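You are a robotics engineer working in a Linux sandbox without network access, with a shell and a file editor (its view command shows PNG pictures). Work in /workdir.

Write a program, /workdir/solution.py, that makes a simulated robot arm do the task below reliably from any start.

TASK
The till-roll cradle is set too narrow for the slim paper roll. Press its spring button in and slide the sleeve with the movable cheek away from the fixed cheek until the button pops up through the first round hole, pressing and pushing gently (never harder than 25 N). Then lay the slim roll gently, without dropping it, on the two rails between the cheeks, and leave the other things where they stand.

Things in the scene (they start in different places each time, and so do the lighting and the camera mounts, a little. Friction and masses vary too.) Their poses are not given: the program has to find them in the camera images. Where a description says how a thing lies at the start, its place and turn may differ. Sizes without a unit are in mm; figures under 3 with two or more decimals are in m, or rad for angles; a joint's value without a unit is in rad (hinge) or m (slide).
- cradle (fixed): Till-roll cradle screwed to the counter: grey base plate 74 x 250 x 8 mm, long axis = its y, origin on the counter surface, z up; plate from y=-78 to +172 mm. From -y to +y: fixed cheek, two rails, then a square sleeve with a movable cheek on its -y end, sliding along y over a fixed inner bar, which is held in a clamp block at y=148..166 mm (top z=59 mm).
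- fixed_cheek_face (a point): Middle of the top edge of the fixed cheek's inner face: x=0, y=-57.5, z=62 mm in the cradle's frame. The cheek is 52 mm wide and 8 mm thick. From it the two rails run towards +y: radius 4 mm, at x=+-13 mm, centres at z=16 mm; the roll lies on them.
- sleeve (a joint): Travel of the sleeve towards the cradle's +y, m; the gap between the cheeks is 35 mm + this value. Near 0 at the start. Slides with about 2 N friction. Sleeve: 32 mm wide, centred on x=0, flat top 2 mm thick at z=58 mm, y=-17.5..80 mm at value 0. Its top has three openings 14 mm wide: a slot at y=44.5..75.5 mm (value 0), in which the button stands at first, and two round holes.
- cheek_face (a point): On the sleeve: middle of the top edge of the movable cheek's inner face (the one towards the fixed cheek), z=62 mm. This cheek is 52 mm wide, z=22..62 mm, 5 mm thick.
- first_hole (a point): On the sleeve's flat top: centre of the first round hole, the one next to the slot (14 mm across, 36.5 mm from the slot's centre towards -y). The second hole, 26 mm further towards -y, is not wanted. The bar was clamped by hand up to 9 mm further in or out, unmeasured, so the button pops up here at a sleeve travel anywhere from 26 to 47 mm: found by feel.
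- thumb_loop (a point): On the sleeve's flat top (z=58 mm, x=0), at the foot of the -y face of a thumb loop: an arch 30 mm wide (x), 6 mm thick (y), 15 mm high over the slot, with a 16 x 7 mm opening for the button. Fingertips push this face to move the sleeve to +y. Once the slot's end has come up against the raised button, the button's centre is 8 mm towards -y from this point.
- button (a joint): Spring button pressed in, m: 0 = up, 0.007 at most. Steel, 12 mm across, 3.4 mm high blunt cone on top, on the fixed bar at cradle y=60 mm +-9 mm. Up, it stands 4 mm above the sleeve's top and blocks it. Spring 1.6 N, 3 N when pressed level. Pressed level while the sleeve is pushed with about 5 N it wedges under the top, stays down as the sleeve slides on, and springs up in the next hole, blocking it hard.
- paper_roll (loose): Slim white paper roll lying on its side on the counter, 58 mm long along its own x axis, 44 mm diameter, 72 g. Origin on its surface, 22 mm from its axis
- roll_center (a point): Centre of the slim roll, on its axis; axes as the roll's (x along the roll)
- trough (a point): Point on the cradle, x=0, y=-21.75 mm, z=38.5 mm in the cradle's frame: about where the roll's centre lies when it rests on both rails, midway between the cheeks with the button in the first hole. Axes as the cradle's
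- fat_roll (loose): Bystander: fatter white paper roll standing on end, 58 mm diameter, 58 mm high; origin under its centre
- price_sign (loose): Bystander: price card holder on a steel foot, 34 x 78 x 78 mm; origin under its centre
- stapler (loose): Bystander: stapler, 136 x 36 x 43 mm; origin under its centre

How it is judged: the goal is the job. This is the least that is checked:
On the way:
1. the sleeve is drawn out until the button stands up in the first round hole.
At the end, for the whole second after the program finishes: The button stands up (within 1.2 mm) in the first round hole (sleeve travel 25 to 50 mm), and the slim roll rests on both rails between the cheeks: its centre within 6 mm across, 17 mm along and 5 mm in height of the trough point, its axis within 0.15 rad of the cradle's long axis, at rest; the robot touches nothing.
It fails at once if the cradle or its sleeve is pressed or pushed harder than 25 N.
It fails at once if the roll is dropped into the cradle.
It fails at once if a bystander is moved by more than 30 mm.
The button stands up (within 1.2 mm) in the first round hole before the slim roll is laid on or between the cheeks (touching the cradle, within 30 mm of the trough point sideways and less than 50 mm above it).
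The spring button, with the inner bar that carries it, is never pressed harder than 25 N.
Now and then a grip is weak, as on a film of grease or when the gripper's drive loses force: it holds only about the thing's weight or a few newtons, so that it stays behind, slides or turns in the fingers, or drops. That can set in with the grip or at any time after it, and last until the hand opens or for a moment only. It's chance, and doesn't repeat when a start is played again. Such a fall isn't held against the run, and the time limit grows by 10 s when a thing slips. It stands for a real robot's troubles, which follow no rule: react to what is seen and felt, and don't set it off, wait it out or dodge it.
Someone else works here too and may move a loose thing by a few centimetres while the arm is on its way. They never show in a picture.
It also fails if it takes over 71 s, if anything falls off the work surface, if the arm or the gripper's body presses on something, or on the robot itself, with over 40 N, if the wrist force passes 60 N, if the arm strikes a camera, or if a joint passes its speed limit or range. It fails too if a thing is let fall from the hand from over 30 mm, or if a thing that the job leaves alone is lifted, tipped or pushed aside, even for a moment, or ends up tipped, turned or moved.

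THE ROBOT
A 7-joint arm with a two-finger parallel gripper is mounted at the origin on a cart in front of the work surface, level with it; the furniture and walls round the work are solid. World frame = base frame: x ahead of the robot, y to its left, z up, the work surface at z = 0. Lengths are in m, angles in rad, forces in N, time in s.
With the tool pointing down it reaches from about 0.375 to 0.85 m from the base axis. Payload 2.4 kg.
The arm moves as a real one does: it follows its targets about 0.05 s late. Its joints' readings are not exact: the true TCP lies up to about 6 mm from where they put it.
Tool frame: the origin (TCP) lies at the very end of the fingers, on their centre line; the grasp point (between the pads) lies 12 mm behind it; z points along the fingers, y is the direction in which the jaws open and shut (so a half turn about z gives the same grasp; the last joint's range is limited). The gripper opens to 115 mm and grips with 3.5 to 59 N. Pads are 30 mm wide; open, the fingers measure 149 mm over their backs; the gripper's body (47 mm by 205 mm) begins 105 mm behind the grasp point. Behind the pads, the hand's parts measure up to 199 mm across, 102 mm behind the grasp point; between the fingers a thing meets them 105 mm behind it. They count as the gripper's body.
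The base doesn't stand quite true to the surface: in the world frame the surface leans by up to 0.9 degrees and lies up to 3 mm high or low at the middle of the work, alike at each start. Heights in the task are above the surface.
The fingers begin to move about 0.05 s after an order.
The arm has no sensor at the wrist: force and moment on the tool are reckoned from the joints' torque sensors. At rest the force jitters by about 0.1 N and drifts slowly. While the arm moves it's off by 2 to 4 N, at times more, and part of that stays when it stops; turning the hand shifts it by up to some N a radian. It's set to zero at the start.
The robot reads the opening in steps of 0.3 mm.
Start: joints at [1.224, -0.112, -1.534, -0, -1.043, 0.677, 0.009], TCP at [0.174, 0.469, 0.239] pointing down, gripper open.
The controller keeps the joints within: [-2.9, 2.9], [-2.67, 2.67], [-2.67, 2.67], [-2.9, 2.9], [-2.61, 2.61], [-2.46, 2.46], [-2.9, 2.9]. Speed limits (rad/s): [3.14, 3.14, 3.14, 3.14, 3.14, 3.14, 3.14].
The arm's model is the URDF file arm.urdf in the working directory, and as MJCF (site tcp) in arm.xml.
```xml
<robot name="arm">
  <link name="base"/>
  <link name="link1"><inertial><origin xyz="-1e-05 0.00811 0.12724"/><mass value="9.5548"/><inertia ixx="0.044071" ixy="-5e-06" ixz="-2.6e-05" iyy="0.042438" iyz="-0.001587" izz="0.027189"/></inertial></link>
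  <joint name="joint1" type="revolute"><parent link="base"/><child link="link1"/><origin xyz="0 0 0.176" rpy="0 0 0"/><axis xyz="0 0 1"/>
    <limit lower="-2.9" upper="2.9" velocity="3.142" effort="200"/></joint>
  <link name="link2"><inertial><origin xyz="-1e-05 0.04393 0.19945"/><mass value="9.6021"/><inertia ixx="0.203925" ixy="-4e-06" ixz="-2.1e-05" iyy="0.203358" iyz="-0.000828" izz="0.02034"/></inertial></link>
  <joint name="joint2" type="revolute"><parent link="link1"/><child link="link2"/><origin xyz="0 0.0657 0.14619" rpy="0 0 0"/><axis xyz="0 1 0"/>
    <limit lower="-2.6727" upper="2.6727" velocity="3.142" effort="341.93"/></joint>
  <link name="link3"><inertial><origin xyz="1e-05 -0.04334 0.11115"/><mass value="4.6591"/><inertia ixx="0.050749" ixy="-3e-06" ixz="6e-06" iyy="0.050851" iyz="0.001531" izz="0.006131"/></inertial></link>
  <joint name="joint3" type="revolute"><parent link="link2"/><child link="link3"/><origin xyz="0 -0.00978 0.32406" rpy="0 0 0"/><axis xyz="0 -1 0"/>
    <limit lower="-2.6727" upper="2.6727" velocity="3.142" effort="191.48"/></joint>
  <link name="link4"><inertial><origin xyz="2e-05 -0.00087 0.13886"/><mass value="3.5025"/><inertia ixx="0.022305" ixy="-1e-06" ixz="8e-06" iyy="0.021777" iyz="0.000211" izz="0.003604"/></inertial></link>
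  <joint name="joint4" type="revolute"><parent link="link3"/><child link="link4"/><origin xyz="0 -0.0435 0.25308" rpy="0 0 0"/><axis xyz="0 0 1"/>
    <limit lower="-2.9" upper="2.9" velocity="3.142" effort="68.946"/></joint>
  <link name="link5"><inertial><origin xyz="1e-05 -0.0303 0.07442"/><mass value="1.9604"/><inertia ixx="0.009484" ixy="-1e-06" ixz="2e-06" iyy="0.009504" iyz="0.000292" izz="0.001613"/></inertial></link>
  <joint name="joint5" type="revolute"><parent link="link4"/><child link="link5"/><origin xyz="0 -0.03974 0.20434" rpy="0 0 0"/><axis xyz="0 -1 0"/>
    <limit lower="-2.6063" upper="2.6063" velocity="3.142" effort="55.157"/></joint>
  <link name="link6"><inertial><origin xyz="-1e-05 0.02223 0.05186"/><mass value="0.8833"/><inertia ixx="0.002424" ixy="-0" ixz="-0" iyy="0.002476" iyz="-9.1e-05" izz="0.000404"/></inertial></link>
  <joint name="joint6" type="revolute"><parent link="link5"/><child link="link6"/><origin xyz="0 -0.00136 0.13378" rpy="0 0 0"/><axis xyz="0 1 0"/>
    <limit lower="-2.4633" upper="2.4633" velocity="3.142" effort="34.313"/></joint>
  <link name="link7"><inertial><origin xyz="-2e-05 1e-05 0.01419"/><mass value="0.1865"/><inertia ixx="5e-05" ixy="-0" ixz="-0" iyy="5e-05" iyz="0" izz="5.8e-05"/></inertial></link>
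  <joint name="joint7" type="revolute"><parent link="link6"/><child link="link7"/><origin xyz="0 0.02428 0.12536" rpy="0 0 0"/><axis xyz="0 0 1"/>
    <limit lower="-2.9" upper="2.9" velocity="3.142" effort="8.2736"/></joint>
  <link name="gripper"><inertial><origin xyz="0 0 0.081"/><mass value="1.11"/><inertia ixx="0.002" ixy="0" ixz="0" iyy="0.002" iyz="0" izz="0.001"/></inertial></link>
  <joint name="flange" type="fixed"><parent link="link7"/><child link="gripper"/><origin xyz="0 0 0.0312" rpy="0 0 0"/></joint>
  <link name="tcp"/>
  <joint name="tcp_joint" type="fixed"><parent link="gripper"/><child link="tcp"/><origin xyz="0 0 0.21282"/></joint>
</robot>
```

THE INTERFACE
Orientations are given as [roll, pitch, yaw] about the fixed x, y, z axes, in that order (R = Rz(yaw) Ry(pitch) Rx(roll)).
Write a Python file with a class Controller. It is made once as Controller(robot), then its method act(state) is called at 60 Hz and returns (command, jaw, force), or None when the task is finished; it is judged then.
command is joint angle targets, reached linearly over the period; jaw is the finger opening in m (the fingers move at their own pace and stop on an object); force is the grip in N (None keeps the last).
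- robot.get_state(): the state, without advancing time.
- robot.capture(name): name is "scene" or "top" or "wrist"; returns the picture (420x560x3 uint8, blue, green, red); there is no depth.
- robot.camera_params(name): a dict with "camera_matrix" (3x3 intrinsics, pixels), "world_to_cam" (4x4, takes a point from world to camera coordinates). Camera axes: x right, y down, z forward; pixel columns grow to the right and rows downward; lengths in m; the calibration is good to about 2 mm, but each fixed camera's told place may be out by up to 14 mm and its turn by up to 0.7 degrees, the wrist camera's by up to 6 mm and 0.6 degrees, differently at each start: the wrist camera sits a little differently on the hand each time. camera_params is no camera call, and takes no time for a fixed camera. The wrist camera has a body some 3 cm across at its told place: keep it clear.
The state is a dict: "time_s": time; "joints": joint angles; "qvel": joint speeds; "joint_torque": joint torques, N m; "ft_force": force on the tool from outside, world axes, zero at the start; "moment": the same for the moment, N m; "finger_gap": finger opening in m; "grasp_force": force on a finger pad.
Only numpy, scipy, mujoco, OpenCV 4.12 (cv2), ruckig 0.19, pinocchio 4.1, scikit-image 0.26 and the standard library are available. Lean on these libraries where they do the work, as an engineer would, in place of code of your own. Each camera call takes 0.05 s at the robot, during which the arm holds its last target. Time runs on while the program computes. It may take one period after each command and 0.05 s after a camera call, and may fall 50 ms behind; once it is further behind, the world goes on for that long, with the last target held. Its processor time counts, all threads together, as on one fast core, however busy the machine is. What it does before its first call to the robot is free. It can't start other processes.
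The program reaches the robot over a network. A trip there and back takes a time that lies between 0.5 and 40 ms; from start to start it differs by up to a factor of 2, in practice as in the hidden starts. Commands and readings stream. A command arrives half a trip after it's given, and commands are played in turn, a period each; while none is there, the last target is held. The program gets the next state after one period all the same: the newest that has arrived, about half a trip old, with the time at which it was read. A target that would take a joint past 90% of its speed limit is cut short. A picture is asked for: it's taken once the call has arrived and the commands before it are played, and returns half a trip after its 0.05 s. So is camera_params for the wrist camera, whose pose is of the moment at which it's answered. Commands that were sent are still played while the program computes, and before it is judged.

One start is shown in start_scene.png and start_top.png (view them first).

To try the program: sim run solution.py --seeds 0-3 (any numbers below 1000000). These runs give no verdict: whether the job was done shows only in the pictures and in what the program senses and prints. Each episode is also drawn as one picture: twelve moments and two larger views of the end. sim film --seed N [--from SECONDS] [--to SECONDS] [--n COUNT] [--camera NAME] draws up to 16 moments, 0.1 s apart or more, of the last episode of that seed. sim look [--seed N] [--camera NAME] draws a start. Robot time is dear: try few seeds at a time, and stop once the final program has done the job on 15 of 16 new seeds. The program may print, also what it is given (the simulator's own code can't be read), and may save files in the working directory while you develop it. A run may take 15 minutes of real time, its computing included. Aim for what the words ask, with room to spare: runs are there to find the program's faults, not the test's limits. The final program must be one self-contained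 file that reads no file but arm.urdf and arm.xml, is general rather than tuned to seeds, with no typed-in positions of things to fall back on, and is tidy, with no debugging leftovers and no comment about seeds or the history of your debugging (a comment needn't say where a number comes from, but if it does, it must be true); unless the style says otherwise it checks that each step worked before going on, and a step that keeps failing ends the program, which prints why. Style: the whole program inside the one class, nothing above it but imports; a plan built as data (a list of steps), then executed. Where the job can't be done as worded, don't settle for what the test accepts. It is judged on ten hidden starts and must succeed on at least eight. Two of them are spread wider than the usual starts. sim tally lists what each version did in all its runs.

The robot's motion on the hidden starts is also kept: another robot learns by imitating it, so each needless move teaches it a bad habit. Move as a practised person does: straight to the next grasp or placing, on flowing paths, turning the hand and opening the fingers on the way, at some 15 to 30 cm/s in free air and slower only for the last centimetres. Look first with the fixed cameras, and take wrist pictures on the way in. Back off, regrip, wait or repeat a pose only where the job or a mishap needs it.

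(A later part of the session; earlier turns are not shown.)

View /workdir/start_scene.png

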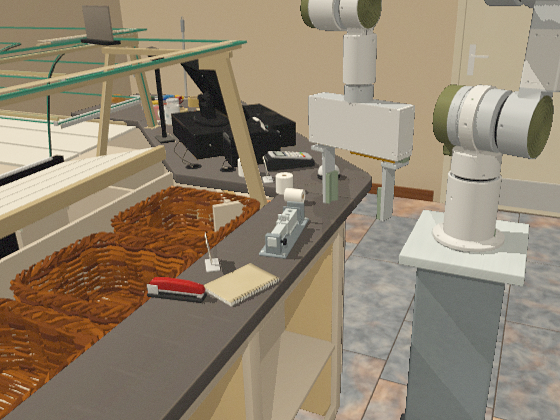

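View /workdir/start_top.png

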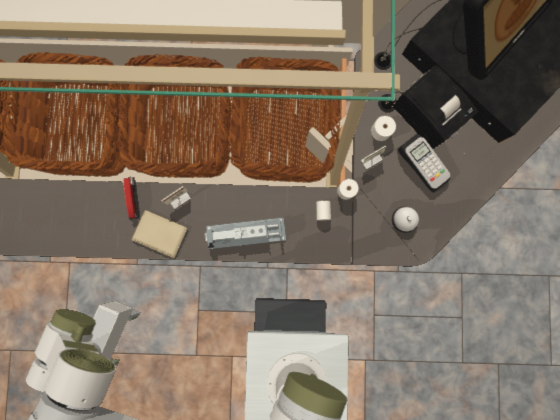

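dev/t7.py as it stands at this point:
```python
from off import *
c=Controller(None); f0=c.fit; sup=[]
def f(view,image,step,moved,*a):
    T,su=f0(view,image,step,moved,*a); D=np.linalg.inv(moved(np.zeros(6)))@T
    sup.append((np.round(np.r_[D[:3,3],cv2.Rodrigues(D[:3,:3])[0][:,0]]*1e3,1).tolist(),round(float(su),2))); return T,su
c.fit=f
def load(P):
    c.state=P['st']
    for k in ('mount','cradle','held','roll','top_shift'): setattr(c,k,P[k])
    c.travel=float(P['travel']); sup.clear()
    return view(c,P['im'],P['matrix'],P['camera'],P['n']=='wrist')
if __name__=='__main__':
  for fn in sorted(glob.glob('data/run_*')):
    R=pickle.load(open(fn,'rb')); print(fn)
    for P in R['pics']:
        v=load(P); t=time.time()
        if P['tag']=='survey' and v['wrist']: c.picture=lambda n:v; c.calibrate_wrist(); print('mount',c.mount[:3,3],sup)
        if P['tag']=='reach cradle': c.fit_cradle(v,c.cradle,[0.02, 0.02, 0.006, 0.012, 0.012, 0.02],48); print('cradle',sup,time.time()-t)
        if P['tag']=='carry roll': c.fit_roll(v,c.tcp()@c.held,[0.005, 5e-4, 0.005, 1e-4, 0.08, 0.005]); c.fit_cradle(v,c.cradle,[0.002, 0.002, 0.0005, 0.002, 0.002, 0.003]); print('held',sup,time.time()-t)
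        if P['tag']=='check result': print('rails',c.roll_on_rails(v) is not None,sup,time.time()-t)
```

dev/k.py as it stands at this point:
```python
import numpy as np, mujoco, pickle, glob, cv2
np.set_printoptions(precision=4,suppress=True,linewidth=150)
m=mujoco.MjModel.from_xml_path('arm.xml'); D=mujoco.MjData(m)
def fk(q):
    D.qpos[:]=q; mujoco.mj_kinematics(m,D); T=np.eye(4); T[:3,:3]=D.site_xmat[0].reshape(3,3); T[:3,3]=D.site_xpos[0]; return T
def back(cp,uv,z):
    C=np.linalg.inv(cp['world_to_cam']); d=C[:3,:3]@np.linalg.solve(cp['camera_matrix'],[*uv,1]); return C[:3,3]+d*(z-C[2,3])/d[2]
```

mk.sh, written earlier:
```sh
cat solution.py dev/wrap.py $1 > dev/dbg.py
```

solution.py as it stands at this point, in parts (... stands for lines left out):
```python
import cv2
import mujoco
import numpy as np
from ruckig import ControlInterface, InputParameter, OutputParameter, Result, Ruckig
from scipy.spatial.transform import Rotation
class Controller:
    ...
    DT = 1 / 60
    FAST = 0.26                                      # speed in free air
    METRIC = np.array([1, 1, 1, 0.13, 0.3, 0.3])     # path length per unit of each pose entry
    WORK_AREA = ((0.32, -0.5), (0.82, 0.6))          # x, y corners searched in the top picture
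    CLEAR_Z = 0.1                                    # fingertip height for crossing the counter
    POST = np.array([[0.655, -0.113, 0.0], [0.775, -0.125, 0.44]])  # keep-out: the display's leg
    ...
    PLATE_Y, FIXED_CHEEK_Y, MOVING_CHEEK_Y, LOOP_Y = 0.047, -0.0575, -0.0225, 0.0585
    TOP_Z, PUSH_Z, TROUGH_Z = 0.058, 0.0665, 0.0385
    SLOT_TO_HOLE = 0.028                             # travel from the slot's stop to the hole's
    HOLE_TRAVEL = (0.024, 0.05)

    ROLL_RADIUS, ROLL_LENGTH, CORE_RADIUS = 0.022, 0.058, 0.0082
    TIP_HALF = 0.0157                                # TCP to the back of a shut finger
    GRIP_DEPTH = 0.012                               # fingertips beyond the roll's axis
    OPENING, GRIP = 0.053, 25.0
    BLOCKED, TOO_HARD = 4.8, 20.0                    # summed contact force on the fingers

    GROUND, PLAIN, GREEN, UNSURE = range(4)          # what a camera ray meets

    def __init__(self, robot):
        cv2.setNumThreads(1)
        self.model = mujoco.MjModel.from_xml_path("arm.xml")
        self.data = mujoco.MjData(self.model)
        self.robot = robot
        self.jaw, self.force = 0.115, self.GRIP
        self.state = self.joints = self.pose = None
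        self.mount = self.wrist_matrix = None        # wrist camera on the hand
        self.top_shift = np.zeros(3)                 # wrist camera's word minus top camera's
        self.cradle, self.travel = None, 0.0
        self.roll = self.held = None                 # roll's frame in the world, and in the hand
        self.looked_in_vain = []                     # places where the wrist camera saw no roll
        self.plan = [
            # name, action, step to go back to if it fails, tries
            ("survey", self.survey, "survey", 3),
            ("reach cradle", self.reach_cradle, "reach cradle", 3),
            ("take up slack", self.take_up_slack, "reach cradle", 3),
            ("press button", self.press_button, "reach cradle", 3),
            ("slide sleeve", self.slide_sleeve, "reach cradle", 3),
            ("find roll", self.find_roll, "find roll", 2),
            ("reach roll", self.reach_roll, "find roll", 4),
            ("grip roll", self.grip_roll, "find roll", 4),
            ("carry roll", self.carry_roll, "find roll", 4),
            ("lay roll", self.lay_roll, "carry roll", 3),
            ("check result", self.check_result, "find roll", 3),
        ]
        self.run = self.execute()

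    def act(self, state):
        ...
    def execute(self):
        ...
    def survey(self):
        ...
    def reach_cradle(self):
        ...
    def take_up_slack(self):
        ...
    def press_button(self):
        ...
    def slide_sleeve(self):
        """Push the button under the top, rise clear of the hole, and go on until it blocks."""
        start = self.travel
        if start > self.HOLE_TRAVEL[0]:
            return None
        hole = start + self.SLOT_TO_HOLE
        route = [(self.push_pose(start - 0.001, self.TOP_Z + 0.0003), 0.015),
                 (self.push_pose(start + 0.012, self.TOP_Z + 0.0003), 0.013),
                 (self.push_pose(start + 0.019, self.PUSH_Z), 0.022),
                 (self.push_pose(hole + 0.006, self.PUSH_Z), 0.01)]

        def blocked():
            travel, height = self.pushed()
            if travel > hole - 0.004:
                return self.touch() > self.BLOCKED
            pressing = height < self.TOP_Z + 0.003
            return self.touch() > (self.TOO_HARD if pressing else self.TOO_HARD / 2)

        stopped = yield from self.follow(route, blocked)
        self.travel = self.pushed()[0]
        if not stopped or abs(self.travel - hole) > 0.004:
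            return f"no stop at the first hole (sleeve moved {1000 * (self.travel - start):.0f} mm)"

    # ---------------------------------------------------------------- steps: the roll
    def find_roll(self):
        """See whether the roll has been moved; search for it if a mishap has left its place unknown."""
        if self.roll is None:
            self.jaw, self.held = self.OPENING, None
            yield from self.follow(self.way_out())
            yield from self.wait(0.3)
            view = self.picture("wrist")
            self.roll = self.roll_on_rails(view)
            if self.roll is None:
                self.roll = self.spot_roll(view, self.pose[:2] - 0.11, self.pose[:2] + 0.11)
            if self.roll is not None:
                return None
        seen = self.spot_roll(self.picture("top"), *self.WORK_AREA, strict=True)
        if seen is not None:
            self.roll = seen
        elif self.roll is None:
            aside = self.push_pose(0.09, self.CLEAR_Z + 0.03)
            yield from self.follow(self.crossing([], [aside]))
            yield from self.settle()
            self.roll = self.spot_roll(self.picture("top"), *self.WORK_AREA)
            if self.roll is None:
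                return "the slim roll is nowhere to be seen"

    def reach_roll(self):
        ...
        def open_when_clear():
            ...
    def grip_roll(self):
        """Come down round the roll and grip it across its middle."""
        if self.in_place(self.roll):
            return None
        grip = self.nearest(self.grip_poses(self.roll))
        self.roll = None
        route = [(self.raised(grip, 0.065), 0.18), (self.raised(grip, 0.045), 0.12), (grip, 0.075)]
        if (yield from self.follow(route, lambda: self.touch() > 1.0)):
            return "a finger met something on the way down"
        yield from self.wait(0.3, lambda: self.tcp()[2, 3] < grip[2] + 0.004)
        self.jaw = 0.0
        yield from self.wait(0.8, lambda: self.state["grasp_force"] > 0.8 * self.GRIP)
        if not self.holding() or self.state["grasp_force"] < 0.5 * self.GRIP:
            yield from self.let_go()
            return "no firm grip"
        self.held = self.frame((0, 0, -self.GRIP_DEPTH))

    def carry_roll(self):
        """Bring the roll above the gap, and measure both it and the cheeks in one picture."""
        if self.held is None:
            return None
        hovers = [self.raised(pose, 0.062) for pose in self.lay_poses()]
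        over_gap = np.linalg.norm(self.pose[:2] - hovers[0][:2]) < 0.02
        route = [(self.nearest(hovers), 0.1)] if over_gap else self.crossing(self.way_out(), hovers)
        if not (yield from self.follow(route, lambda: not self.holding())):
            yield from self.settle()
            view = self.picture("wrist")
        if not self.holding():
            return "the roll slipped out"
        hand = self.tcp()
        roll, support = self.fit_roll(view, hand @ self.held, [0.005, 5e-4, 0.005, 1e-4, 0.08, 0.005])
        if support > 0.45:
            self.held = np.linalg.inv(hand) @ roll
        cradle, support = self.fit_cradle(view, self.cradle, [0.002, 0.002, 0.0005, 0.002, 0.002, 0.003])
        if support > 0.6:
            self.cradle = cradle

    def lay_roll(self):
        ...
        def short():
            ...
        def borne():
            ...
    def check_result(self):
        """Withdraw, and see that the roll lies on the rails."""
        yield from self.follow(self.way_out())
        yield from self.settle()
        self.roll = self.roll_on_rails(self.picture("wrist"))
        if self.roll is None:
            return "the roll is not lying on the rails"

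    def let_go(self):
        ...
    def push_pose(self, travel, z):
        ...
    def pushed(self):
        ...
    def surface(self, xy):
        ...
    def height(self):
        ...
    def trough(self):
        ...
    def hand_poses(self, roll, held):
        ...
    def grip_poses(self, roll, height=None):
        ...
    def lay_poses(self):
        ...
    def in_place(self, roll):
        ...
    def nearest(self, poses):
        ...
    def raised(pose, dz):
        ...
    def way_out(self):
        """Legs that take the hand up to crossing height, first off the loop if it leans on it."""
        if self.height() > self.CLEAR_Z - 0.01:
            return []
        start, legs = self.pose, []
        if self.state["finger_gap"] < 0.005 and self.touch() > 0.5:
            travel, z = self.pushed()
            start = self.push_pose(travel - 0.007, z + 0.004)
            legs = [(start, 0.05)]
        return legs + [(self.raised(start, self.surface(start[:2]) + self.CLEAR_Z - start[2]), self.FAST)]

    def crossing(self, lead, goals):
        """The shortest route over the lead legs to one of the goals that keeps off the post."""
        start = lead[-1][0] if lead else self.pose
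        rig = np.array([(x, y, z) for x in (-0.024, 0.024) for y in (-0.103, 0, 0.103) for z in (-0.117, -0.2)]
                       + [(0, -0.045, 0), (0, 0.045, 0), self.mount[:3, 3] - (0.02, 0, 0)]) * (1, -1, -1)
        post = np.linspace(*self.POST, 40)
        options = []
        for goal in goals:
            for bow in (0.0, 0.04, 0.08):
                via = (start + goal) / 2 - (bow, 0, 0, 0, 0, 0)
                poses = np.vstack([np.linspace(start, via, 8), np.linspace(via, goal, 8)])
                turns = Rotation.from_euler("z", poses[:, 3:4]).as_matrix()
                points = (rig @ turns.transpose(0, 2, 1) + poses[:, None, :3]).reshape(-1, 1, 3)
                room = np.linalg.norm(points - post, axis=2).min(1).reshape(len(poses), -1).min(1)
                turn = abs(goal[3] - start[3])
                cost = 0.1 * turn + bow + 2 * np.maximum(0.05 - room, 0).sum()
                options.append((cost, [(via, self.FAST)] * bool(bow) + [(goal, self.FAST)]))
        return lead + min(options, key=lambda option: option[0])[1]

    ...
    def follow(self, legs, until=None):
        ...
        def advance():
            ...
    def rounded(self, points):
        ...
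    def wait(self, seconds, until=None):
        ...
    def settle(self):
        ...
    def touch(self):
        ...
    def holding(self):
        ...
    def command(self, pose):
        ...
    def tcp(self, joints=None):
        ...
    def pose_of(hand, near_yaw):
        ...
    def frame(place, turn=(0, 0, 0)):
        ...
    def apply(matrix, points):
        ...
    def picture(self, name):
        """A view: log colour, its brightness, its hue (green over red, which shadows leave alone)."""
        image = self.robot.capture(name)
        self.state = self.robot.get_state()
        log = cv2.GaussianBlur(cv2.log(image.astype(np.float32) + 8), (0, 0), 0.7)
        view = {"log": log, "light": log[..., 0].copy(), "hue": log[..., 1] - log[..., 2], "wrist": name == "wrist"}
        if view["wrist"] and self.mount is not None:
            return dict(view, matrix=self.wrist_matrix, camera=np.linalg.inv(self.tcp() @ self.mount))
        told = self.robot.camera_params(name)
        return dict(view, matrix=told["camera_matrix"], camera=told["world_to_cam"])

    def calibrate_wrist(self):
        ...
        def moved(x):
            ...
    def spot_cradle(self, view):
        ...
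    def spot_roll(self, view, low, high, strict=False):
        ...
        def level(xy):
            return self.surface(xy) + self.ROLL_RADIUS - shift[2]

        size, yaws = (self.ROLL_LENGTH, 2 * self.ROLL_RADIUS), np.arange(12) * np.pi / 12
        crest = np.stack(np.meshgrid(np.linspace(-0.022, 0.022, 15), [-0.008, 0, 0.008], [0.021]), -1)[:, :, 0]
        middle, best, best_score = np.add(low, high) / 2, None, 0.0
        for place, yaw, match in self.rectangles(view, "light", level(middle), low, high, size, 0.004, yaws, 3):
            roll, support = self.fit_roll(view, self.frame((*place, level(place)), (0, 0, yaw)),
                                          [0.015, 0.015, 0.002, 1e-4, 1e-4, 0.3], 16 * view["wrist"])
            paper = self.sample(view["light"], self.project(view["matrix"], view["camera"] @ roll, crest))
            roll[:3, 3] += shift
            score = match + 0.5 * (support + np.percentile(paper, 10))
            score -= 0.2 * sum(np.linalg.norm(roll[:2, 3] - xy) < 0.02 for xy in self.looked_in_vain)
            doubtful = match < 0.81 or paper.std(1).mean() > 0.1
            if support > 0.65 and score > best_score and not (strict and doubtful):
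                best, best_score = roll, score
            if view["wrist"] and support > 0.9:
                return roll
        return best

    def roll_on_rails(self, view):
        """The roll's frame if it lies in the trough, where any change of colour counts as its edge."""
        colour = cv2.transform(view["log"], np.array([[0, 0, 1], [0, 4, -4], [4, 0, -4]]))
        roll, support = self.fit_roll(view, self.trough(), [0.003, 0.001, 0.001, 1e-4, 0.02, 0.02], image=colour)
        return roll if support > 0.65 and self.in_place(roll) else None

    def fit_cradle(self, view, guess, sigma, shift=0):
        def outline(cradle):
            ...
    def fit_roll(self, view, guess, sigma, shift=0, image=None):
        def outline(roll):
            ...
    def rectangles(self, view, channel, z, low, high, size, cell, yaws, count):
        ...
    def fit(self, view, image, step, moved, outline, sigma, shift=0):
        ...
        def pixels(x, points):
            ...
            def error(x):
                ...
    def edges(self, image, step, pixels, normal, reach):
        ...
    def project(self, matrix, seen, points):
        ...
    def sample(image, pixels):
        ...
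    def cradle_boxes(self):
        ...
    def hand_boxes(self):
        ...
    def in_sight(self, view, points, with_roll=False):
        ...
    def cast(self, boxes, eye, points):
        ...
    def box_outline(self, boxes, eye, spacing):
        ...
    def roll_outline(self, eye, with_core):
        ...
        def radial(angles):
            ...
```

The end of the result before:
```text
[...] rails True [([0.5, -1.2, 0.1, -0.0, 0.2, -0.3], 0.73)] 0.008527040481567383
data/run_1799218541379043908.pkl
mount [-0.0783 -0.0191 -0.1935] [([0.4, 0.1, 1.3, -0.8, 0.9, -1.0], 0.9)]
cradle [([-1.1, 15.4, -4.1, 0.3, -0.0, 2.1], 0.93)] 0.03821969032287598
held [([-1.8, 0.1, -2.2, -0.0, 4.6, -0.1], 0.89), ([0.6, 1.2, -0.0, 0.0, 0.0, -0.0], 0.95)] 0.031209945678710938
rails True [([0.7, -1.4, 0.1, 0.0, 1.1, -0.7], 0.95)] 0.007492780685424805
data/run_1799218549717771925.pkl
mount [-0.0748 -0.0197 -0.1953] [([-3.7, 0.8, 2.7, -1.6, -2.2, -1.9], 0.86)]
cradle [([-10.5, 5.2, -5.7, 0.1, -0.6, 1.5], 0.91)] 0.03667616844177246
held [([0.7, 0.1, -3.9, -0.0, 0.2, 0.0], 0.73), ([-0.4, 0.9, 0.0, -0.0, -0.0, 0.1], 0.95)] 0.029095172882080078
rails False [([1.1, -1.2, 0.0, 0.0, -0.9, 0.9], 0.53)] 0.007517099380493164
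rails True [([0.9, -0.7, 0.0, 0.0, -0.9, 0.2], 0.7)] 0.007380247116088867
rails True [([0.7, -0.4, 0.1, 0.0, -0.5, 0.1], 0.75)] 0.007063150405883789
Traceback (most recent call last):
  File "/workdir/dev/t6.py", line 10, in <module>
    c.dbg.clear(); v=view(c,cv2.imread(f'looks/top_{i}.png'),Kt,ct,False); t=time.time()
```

```bash
cd /workdir; cat > dev/t9.py <<'E'
from t7 import *
for fn in sorted(glob.glob('data/run_*')):
    R=pickle.load(open(fn,'rb')); print(fn); L=R['log']
    for P in R['pics']:
        if P['n']=='wrist' and P['tag'] in('carry roll','check result','find roll'):
            v=load(P); t=P['st']['time_s']; b=[l for l in L if l['time_s']<t-.03][-1]; out=[]
            for q in (b['joints'],P['st']['joints'],P['st']['joints']-0.05*P['st']['qvel']):
                v['camera']=np.linalg.inv(c.tcp(q)@c.mount); sup.clear()
                c.fit_cradle(v,c.cradle,[0.004, 0.004, 0.0005, 0.002, 0.002, 0.003]); out.append(sup[0][0][:2])
            print(P['tag'],round(t-b['time_s'],3),out)
E
python3 dev/t9.py
```

```text
data/run_1799218309612217175.pkl
carry roll 0.1 [[0.1, 0.0], [0.1, 0.2], [0.1, 0.1]]
check result 0.092 [[0.9, 0.0], [1.3, 0.1], [-0.2, -0.2]]
data/run_1799218541379043908.pkl
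carry roll 0.075 [[1.2, 1.1], [0.6, 1.2], [0.9, 1.0]]
check result 0.075 [[0.0, -0.3], [1.6, -0.3], [1.1, -0.2]]
data/run_1799218549717771925.pkl
carry roll 0.075 [[-0.2, 0.7], [-0.4, 0.9], [-0.2, 0.7]]
check result 0.075 [[0.0, -0.3], [1.6, -0.1], [1.1, -0.1]]
find roll 0.075 [[-0.1, -0.2], [0.8, -0.1], [0.9, -0.1]]
check result 0.083 [[0.3, -0.2], [0.8, -0.2], [0.5, -0.2]]
find roll 0.075 [[0.3, -0.3], [0.3, -0.3], [0.2, -0.3]]
check result 0.075 [[0.3, -0.2], [0.3, -0.2], [0.3, -0.3]]
```

```bash
cd /workdir; python3 - <<'E'
s=open('solution.py').read()
def rep(a,b):
    global s
    assert s.count(a)==1,(a,s.count(a)); s=s.replace(a,b)
rep('''        image = self.robot.capture(name)
        self.state = self.robot.get_state()
''','''        before = self.state["joints"]
        image = self.robot.capture(name)
        self.state = self.robot.get_state()
        hand = self.tcp(np.mean([before, self.state["joints"]], 0))
''')
rep('''        view = {"log": log, "light": log[..., 0].copy(), "hue": log[..., 1] - log[..., 2], "wrist": name == "wrist"}
''','''        view = {"log": log, "light": log[..., 0].copy(), "hue": log[..., 1] - log[..., 2],
                "wrist": name == "wrist", "hand": hand}
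''')
rep("np.linalg.inv(self.tcp() @ self.mount))","np.linalg.inv(hand @ self.mount))")
rep('''        hand = self.tcp()
        roll, support = self.fit_roll(view, hand @ self.held,''','''        roll, support = self.fit_roll(view, view["hand"] @ self.held,''')
rep("self.held = np.linalg.inv(hand) @ roll","self.held = np.linalg.inv(view[\"hand\"]) @ roll")
rep("[0.003, 0.001, 0.001, 1e-4, 0.02, 0.02], image=colour)\n        return roll if support > 0.65","[0.003, 0.0015, 0.001, 1e-4, 0.02, 0.02], image=colour)\n        return roll if support > 0.58")
rep('''        yield from self.follow(self.way_out())
        yield from self.settle()
        self.roll = self.roll_on''','''        yield from self.follow([(pose, 0.16) for pose, _ in self.way_out()])
        yield from self.settle()
        self.roll = self.roll_on''')
open('solution.py','w').write(s)
E
cat > dev/sum.py <<'E'
import sys; sys.path.insert(0,'dev')
from k import *
n=int(sys.argv[1]); ims=[]
for f in sorted(glob.glob('data/run_*'))[-n:]:
    R=pickle.load(open(f,'rb')); L=R['log']; C=R['cradle']; N={a[0]:a for a in R['notes']}
    g=lambda k,tag:np.array([l[k] for l in L if l['tag']==tag])
    print(f, 'T',round(L[-1]['time_s'],1),'slot',N['take up slack'][2],'d',round(N['slide sleeve'][2]-N['take up slack'][2],1),'zerr',round(N['survey'][3][2]-N['press button'][3][2],1),
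      'touch',[round(2*g('grasp_force',t).max(),1).item() for t in ('take up slack','press button','slide sleeve')],'mingrip',round(g('grasp_force','carry roll').min(),1) if 'carry roll' in N else '')
    if 'lay roll' in N and len(g('x','lay roll')):
        fz=g('ft_force','lay roll')[:,2]; z=((g('x','lay roll')-C[:3,3])@C[:3,:3])*1e3; p=((g('p','lay roll')[:,:3]-C[:3,3])@C[:3,:3])*1e3
        m=(z[:,2]<74)&(z[:,2]>28); r=np.convolve(fz,np.ones(3)/3,'same')-np.median(fz)
        print('   lay: noise',round(r[m].max(),1),'peak',round(fz.max()-np.median(fz),1),'endz',round(z[-1,2],1),'yerr',np.round([(z-p)[m,1].min(),(z-p)[m,1].max()],1),'xerr',np.round(np.abs((z-p)[m,0]).max(),1))
    for i,x,su,_ in R['fits']:
        P=R['pics'][i]
        if P['n']=='wrist' and (su>.5 or P['tag'] not in('reach roll','find roll')): print('     ',P['tag'],np.round(x*1e3,1),round(su,2))
    W=[p for p in R['pics'] if p['n']=='wrist']; ims.append(cv2.resize(W[-1]['im'][90:375,160:360],None,fx=1.5,fy=1.5,interpolation=cv2.INTER_CUBIC))
k=min(6,len(ims))
while len(ims)%k: ims.append(ims[0]*0)
cv2.imwrite('m.png',np.vstack([np.hstack(ims[i:i+k]) for i in range(0,len(ims),k)]))
E
sh dev/mk.sh; sim run dev/dbg.py --seeds 21,13,10,25; python3 dev/sum.py 4
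```

View /workdir/m.png

```text
seed 21: ran (21.34 s, 0.2 s of it while the program computed)
  peaks (forces smoothed over 0.04 s; joint_speed as a share of its limit): {'wrist_N': 14.35, 'joint_speed': 0.39}
  printed:
    Done: sleeve at 43.9 mm, roll on the rails.
    data/run_1799218786484333474.pkl
seed 13: ran (21.87 s, 0.17 s of it while the program computed)
  peaks (forces smoothed over 0.04 s; joint_speed as a share of its limit): {'wrist_N': 14.76, 'joint_speed': 0.32}; upsets: ['paper_roll was moved 32 mm at 11.6 s']
  printed:
    Done: sleeve at 46.8 mm, roll on the rails.
    data/run_1799218788352182263.pkl
seed 10: ran (19.02 s, 0.17 s of it while the program computed)
  peaks (forces smoothed over 0.04 s; joint_speed as a share of its limit): {'wrist_N': 13.79, 'joint_speed': 0.46}
  printed:
    Done: sleeve at 38.6 mm, roll on the rails.
    data/run_1799218789772476619.pkl
seed 25: ran (19.8 s, 0.32 s of it while the program computed)
  peaks (forces smoothed over 0.04 s; joint_speed as a share of its limit): {'wrist_N': 13.97, 'joint_speed': 0.48}
  printed:
    Done: sleeve at 44.1 mm, roll on the rails.
    data/run_1799218787937141665.pkl
seed 10 drawn, picture: /workdir/pics/film_11_10.png
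seed 13 drawn, picture: /workdir/pics/film_11_13.png
seed 21 drawn, picture: /workdir/pics/film_11_21.png
seed 25 drawn, picture: /workdir/pics/film_11_25.png
4 run
data/run_1799218786484333474.pkl T 19.9 slot 16.1 d 27.8 zerr 0.2 touch [4.5, 8.0, 14.1] mingrip 20.1
   lay: noise 0.7 peak 8.3 endz 24.5 yerr [-0.3  0.2] xerr 1.1
      survey [-1.1 -0.2  3.1  2.2 -0.3  0. ] 0.88
      reach cradle [-19.9 -14.2  -4.1  -2.   -1.1   6.4] 0.94
      reach roll [  5.9  -2.1   0.4  -0.   -0.  -27.9] 1.0
      carry roll [ 0.8  0.1 -2.2 -0.   8.2 -0.1] 0.75
      carry roll [1.6 0.2 0.  0.  0.  0.5] 1.0
      check result [ 0.2 -0.5  0.2 -0.  -2.6  0.1] 0.97
data/run_1799218787937141665.pkl T 18.4 slot 16.3 d 27.8 zerr 0.1 touch [4.5, 8.0, 13.8] mingrip 25.0
   lay: noise 1.4 peak 7.8 endz 24.5 yerr [-0.1  0.5] xerr 1.1
      survey [ 3.1  4.3  3.  -2.9  0.3 -2. ] 0.9
      reach cradle [ 5.6  3.6 -3.6  1.8 -2.6 -6.4] 0.93
      reach roll [ 2.2  1.3  1.  -0.  -0.   6. ] 1.0
      carry roll [  1.    0.1  -1.4  -0.  -13.8  -0.2] 0.89
      carry roll [-0.7  0.4  0.1  0.2  0.1  0.2] 1.0
      check result [ 0.5 -0.5  0.1  0.  -3.  -1. ] 1.0
data/run_1799218788352182263.pkl T 20.5 slot 19.0 d 27.8 zerr 0.8 touch [4.8, 7.7, 14.6] mingrip 25.0
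   lay: noise 1.5 peak 7.3 endz 23.6 yerr [-0.3  0.5] xerr 1.1
      survey [ 0.3 -2.9  1.3  2.8 -1.1  1. ] 0.89
      reach cradle [-18.4 -13.2  -4.8   0.   -1.4   1.6] 0.95
      reach roll [  1.2   0.4   0.4  -0.    0.  131.5] 1.0
      carry roll [ -0.1   0.1  -3.8  -0.  -14.9   0.1] 0.69
      carry roll [-0.3  1.4  0.  -0.  -0.   0.3] 0.97
      check result [-0.2 -0.9  0.2  0.   4.4 -0.2] 0.88
data/run_1799218789772476619.pkl T 17.6 slot 10.9 d 27.7 zerr 0.5 touch [4.6, 8.2, 13.6] mingrip 25.0
   lay: noise 1.3 peak 8.8 endz 24.2 yerr [-0.1  0.1] xerr 1.1
      survey [ 4.3  4.2  7.3 -1.8  0.9 -1. ] 0.9
      reach cradle [-5.8 -6.8 -4.3  0.1 -1.6  6.1] 0.95
      reach roll [ -9.   -0.8   0.8  -0.    0.  102. ] 1.0
      carry roll [-1.2  0.1 -2.7 -0.  11.7 -0.1] 0.78
      carry roll [ 0.4  1.3  0.  -0.   0.   0.1] 0.97
      check result [ 0.5 -1.6  0.2  0.   4.7  1.4] 1.0
```

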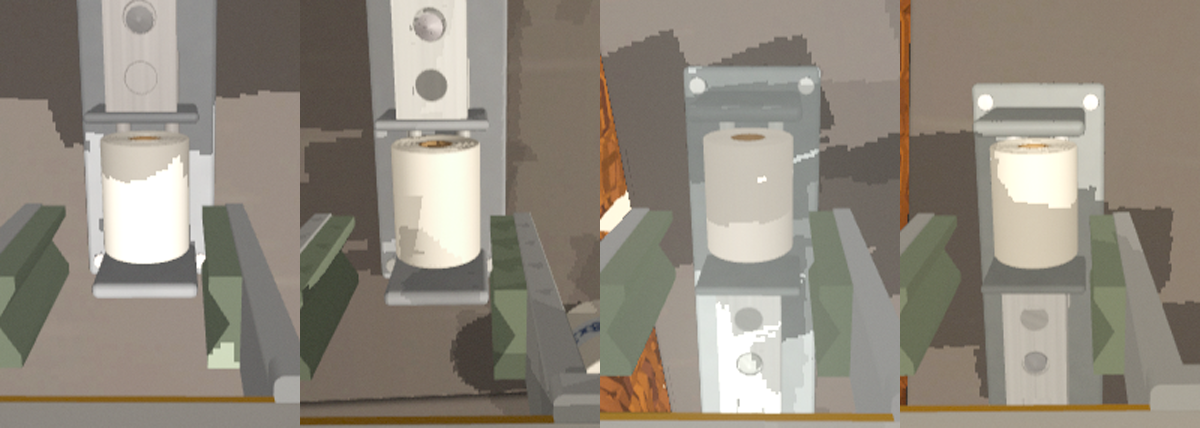

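```bash
cd /workdir; python3 dev/show.py -2 | head -13
```

View /workdir/m.png

View /workdir/pics/film_11_13.png

```text
data/run_1799218788352182263.pkl
('survey', 0.27, 0.0, array([ -78.6,  -16.6, -193.5]))
('reach cradle', 2.83, 0.0, array([ -78.6,  -16.6, -193.5]))
('take up slack', 5.61, np.float64(19.0), array([ -78.6,  -16.6, -193.5]))
('press button', 7.04, np.float64(19.0), array([ -78.6,  -16.6, -194.3]))
('slide sleeve', 9.68, np.float64(46.8), array([ -78.6,  -16.6, -194.3]))
('find roll', 9.74, np.float64(46.8), array([ -78.6,  -16.6, -194.3]))
('reach roll', 12.9, np.float64(46.8), array([ -78.6,  -16.6, -194.3]))
('grip roll', 14.4, np.float64(46.8), array([ -78.6,  -16.6, -194.3]))
('carry roll', 17.13, np.float64(46.8), array([ -78.6,  -16.6, -194.3]))
('lay roll', 19.6, np.float64(46.8), array([ -78.6,  -16.6, -194.3]))
('check result', 20.56, np.float64(46.8), array([ -78.6,  -16.6, -194.3]))
0 top survey 0.07
```

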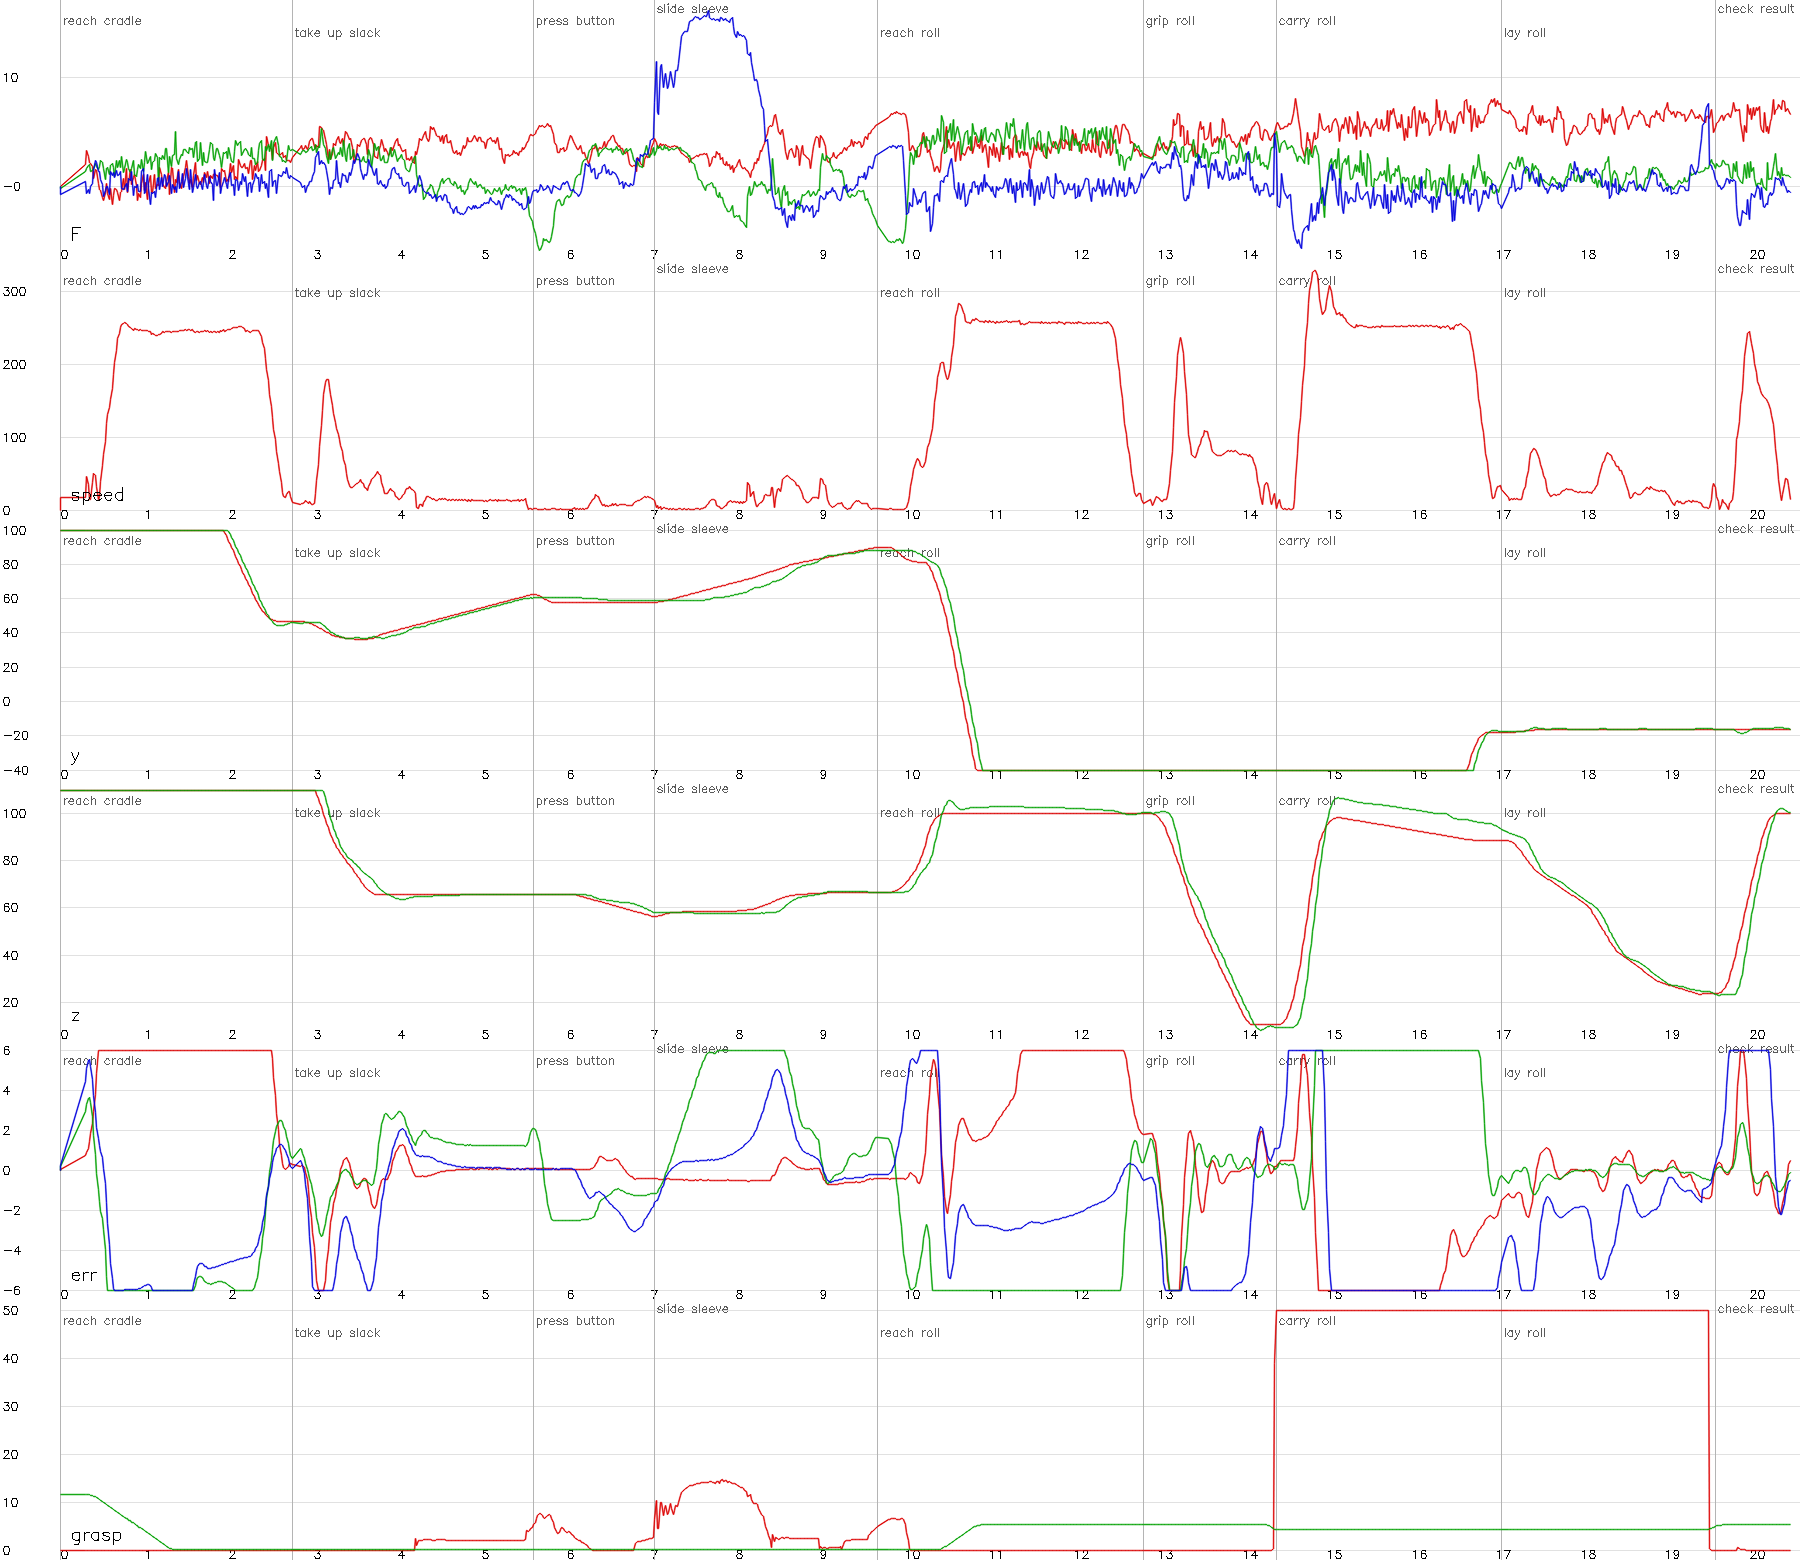

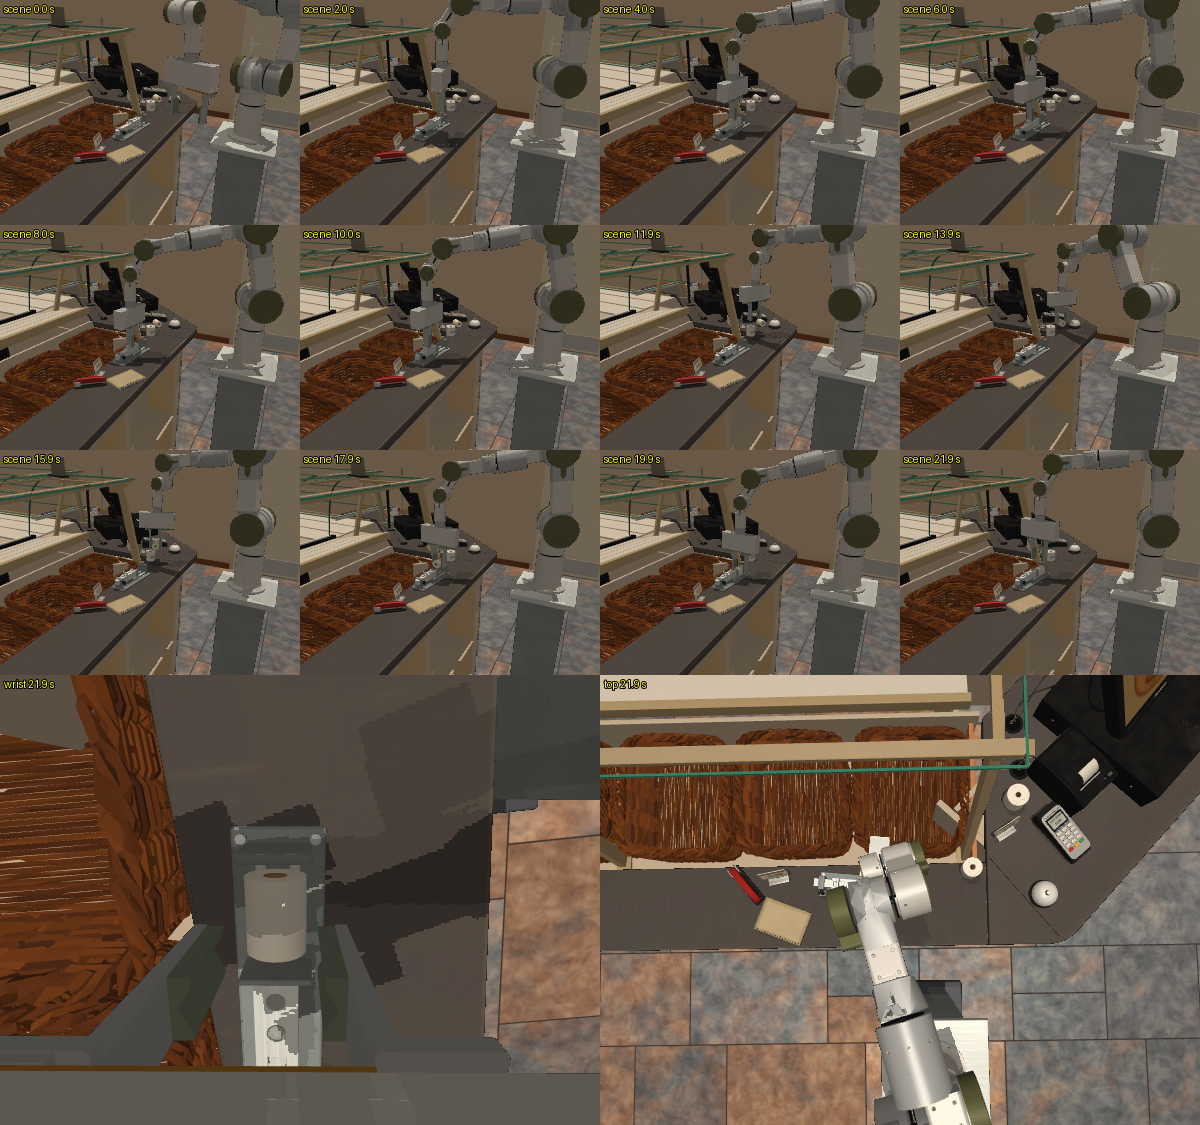

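```bash
cd /workdir; python3 - <<'E'
s=open('solution.py').read()
def cut(a,b,new):
    global s
    i=s.index(a); j=s.index(b,i); s=s[:i]+new+s[j:]
def rep(a,b):
    global s
    assert s.count(a)==1,(a,s.count(a)); s=s.replace(a,b)
cut("        def blocked():","        stopped = yield from self.follow(route, blocked)",'''        idle = np.array(self.state["ft_force"])

        def blocked():
            travel, height = self.pushed()
            if travel > hole - 0.004:
                return self.touch() > self.BLOCKED
            push = (idle - self.state["ft_force"]) @ self.cradle[:3, 1]
            pressing = height < self.TOP_Z + 0.003
            return push > self.PUSH_LIMIT or self.touch() > (self.PRESS_LIMIT if pressing else self.PUSH_LIMIT)

''')
rep("self.PUSH_Z), 0.01)]\n\n        idle","self.PUSH_Z), 0.01)]\n        idle")
cut("    BLOCKED, TOO_HARD","\n\n    GROUND",'''    BLOCKED = 4.8                                    # contact force that means a hard stop
    PRESS_LIMIT, PUSH_LIMIT = 20.0, 13.0''')
rep('''        yield from self.wait(0.8, lambda: self.state["grasp_force"] > 0.8 * self.GRIP)
''','''        yield from self.wait(0.5, lambda: self.state["finger_gap"] < 2 * self.ROLL_RADIUS + 0.001)
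        yield from self.wait(0.15, lambda: self.state["grasp_force"] > 0.8 * self.GRIP)
''')
rep("self.raised(pose, 0.062)","self.raised(pose, 0.066)")
cut('''        roll, support = self.fit_roll(view, view["hand"] @ self.held,''',"        cradle, support = self.fit_cradle(view, self.cradle, [0.002",'''        self.held = self.roll_in_hand(view)
''')
rep('''    def roll_on_rails(self''','''    def roll_in_hand(self, view):
        """The roll's frame in the hand, where it may have slid over the pads or turned between them."""
        best, best_support = self.held, 0.45
        for slid, turned in ((0, 0), (0.01, 0), (0.005, 0.25), (0.005, -0.25), (0.005, 0.5), (0.005, -0.5)):
            guess = view["hand"] @ self.held @ self.frame((0, 0, slid), (0, turned, 0))
            roll, support = self.fit_roll(view, guess, [0.005, 5e-4, 0.005, 1e-4, 0.08, 0.005])
            if support > best_support:
                best, best_support = np.linalg.inv(view["hand"]) @ roll, support + 0.05
            if support > 0.65:
                break
        return best

    def roll_on_rails(self''')
rep("if support > 0.65 and score > best_score and not (strict and doubtful):","if support > (0.75 if view[\"wrist\"] else 0.65) and score > best_score and not (strict and doubtful):")
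rep("np.linspace(via, goal, 8)])","np.linspace(via, goal, 8), self.raised(goal, -0.08)])")
rep("self.CLEAR_Z - start[2]), self.FAST)]","self.CLEAR_Z - start[2]), 0.19)]")
rep("self.follow([(pose, 0.16) for pose, _ in self.way_out()])","self.follow(self.way_out())")
open('solution.py','w').write(s)
E
cat > dev/inj.py <<'E'


Logged = Controller
class Controller(Logged):
    left=None
    def act(s,st):
        r=Logged.act(s,st)
        if r is None: return r
        if s.left is None and s.tag==TAG and COND(s): s.left=N; print('inject',st['time_s'])
        if s.left:
            s.left-=1; return r[0],0.05,r[2]
        return r
E
(cat dev/inj.py; echo "TAG='carry roll'; COND=lambda s: True; N=24") > dev/i1.py
(cat dev/inj.py; echo "TAG='carry roll'; COND=lambda s: s.height()>.09 and np.linalg.norm(s.pose[:2]-s.trough()[:2,3])<.24; N=5") > dev/i2.py
sh dev/mk.sh dev/i1.py; sim run dev/dbg.py --seeds 3; sh dev/mk.sh dev/i2.py; sim run dev/dbg.py --seeds 4
```

```text
seed 3: ran (22.55 s, 0.17 s of it while the program computed)
  peaks (forces smoothed over 0.04 s; joint_speed as a share of its limit): {'wrist_N': 13.35, 'joint_speed': 0.44}; upsets: ['paper_roll was moved 25 mm at 9.6 s']
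  printed:
    inject 12.5667
    12.9 s, carry roll: the roll slipped out
    Done: sleeve at 29.6 mm, roll on the rails.
    data/run_1799218928064553104.pkl
seed 3 drawn, picture: /workdir/pics/film_12_3.png
1 run
seed 4: ran (23.81 s, 0.18 s of it while the program computed)
  peaks (forces smoothed over 0.04 s; joint_speed as a share of its limit): {'wrist_N': 14.12, 'joint_speed': 0.38}
  printed:
    inject 14.05
    14.5 s, carry roll: the roll slipped out
    Done: sleeve at 44.9 mm, roll on the rails.
    data/run_1799218959788678704.pkl
seed 4 drawn, picture: /workdir/pics/film_13_4.png
1 run
```

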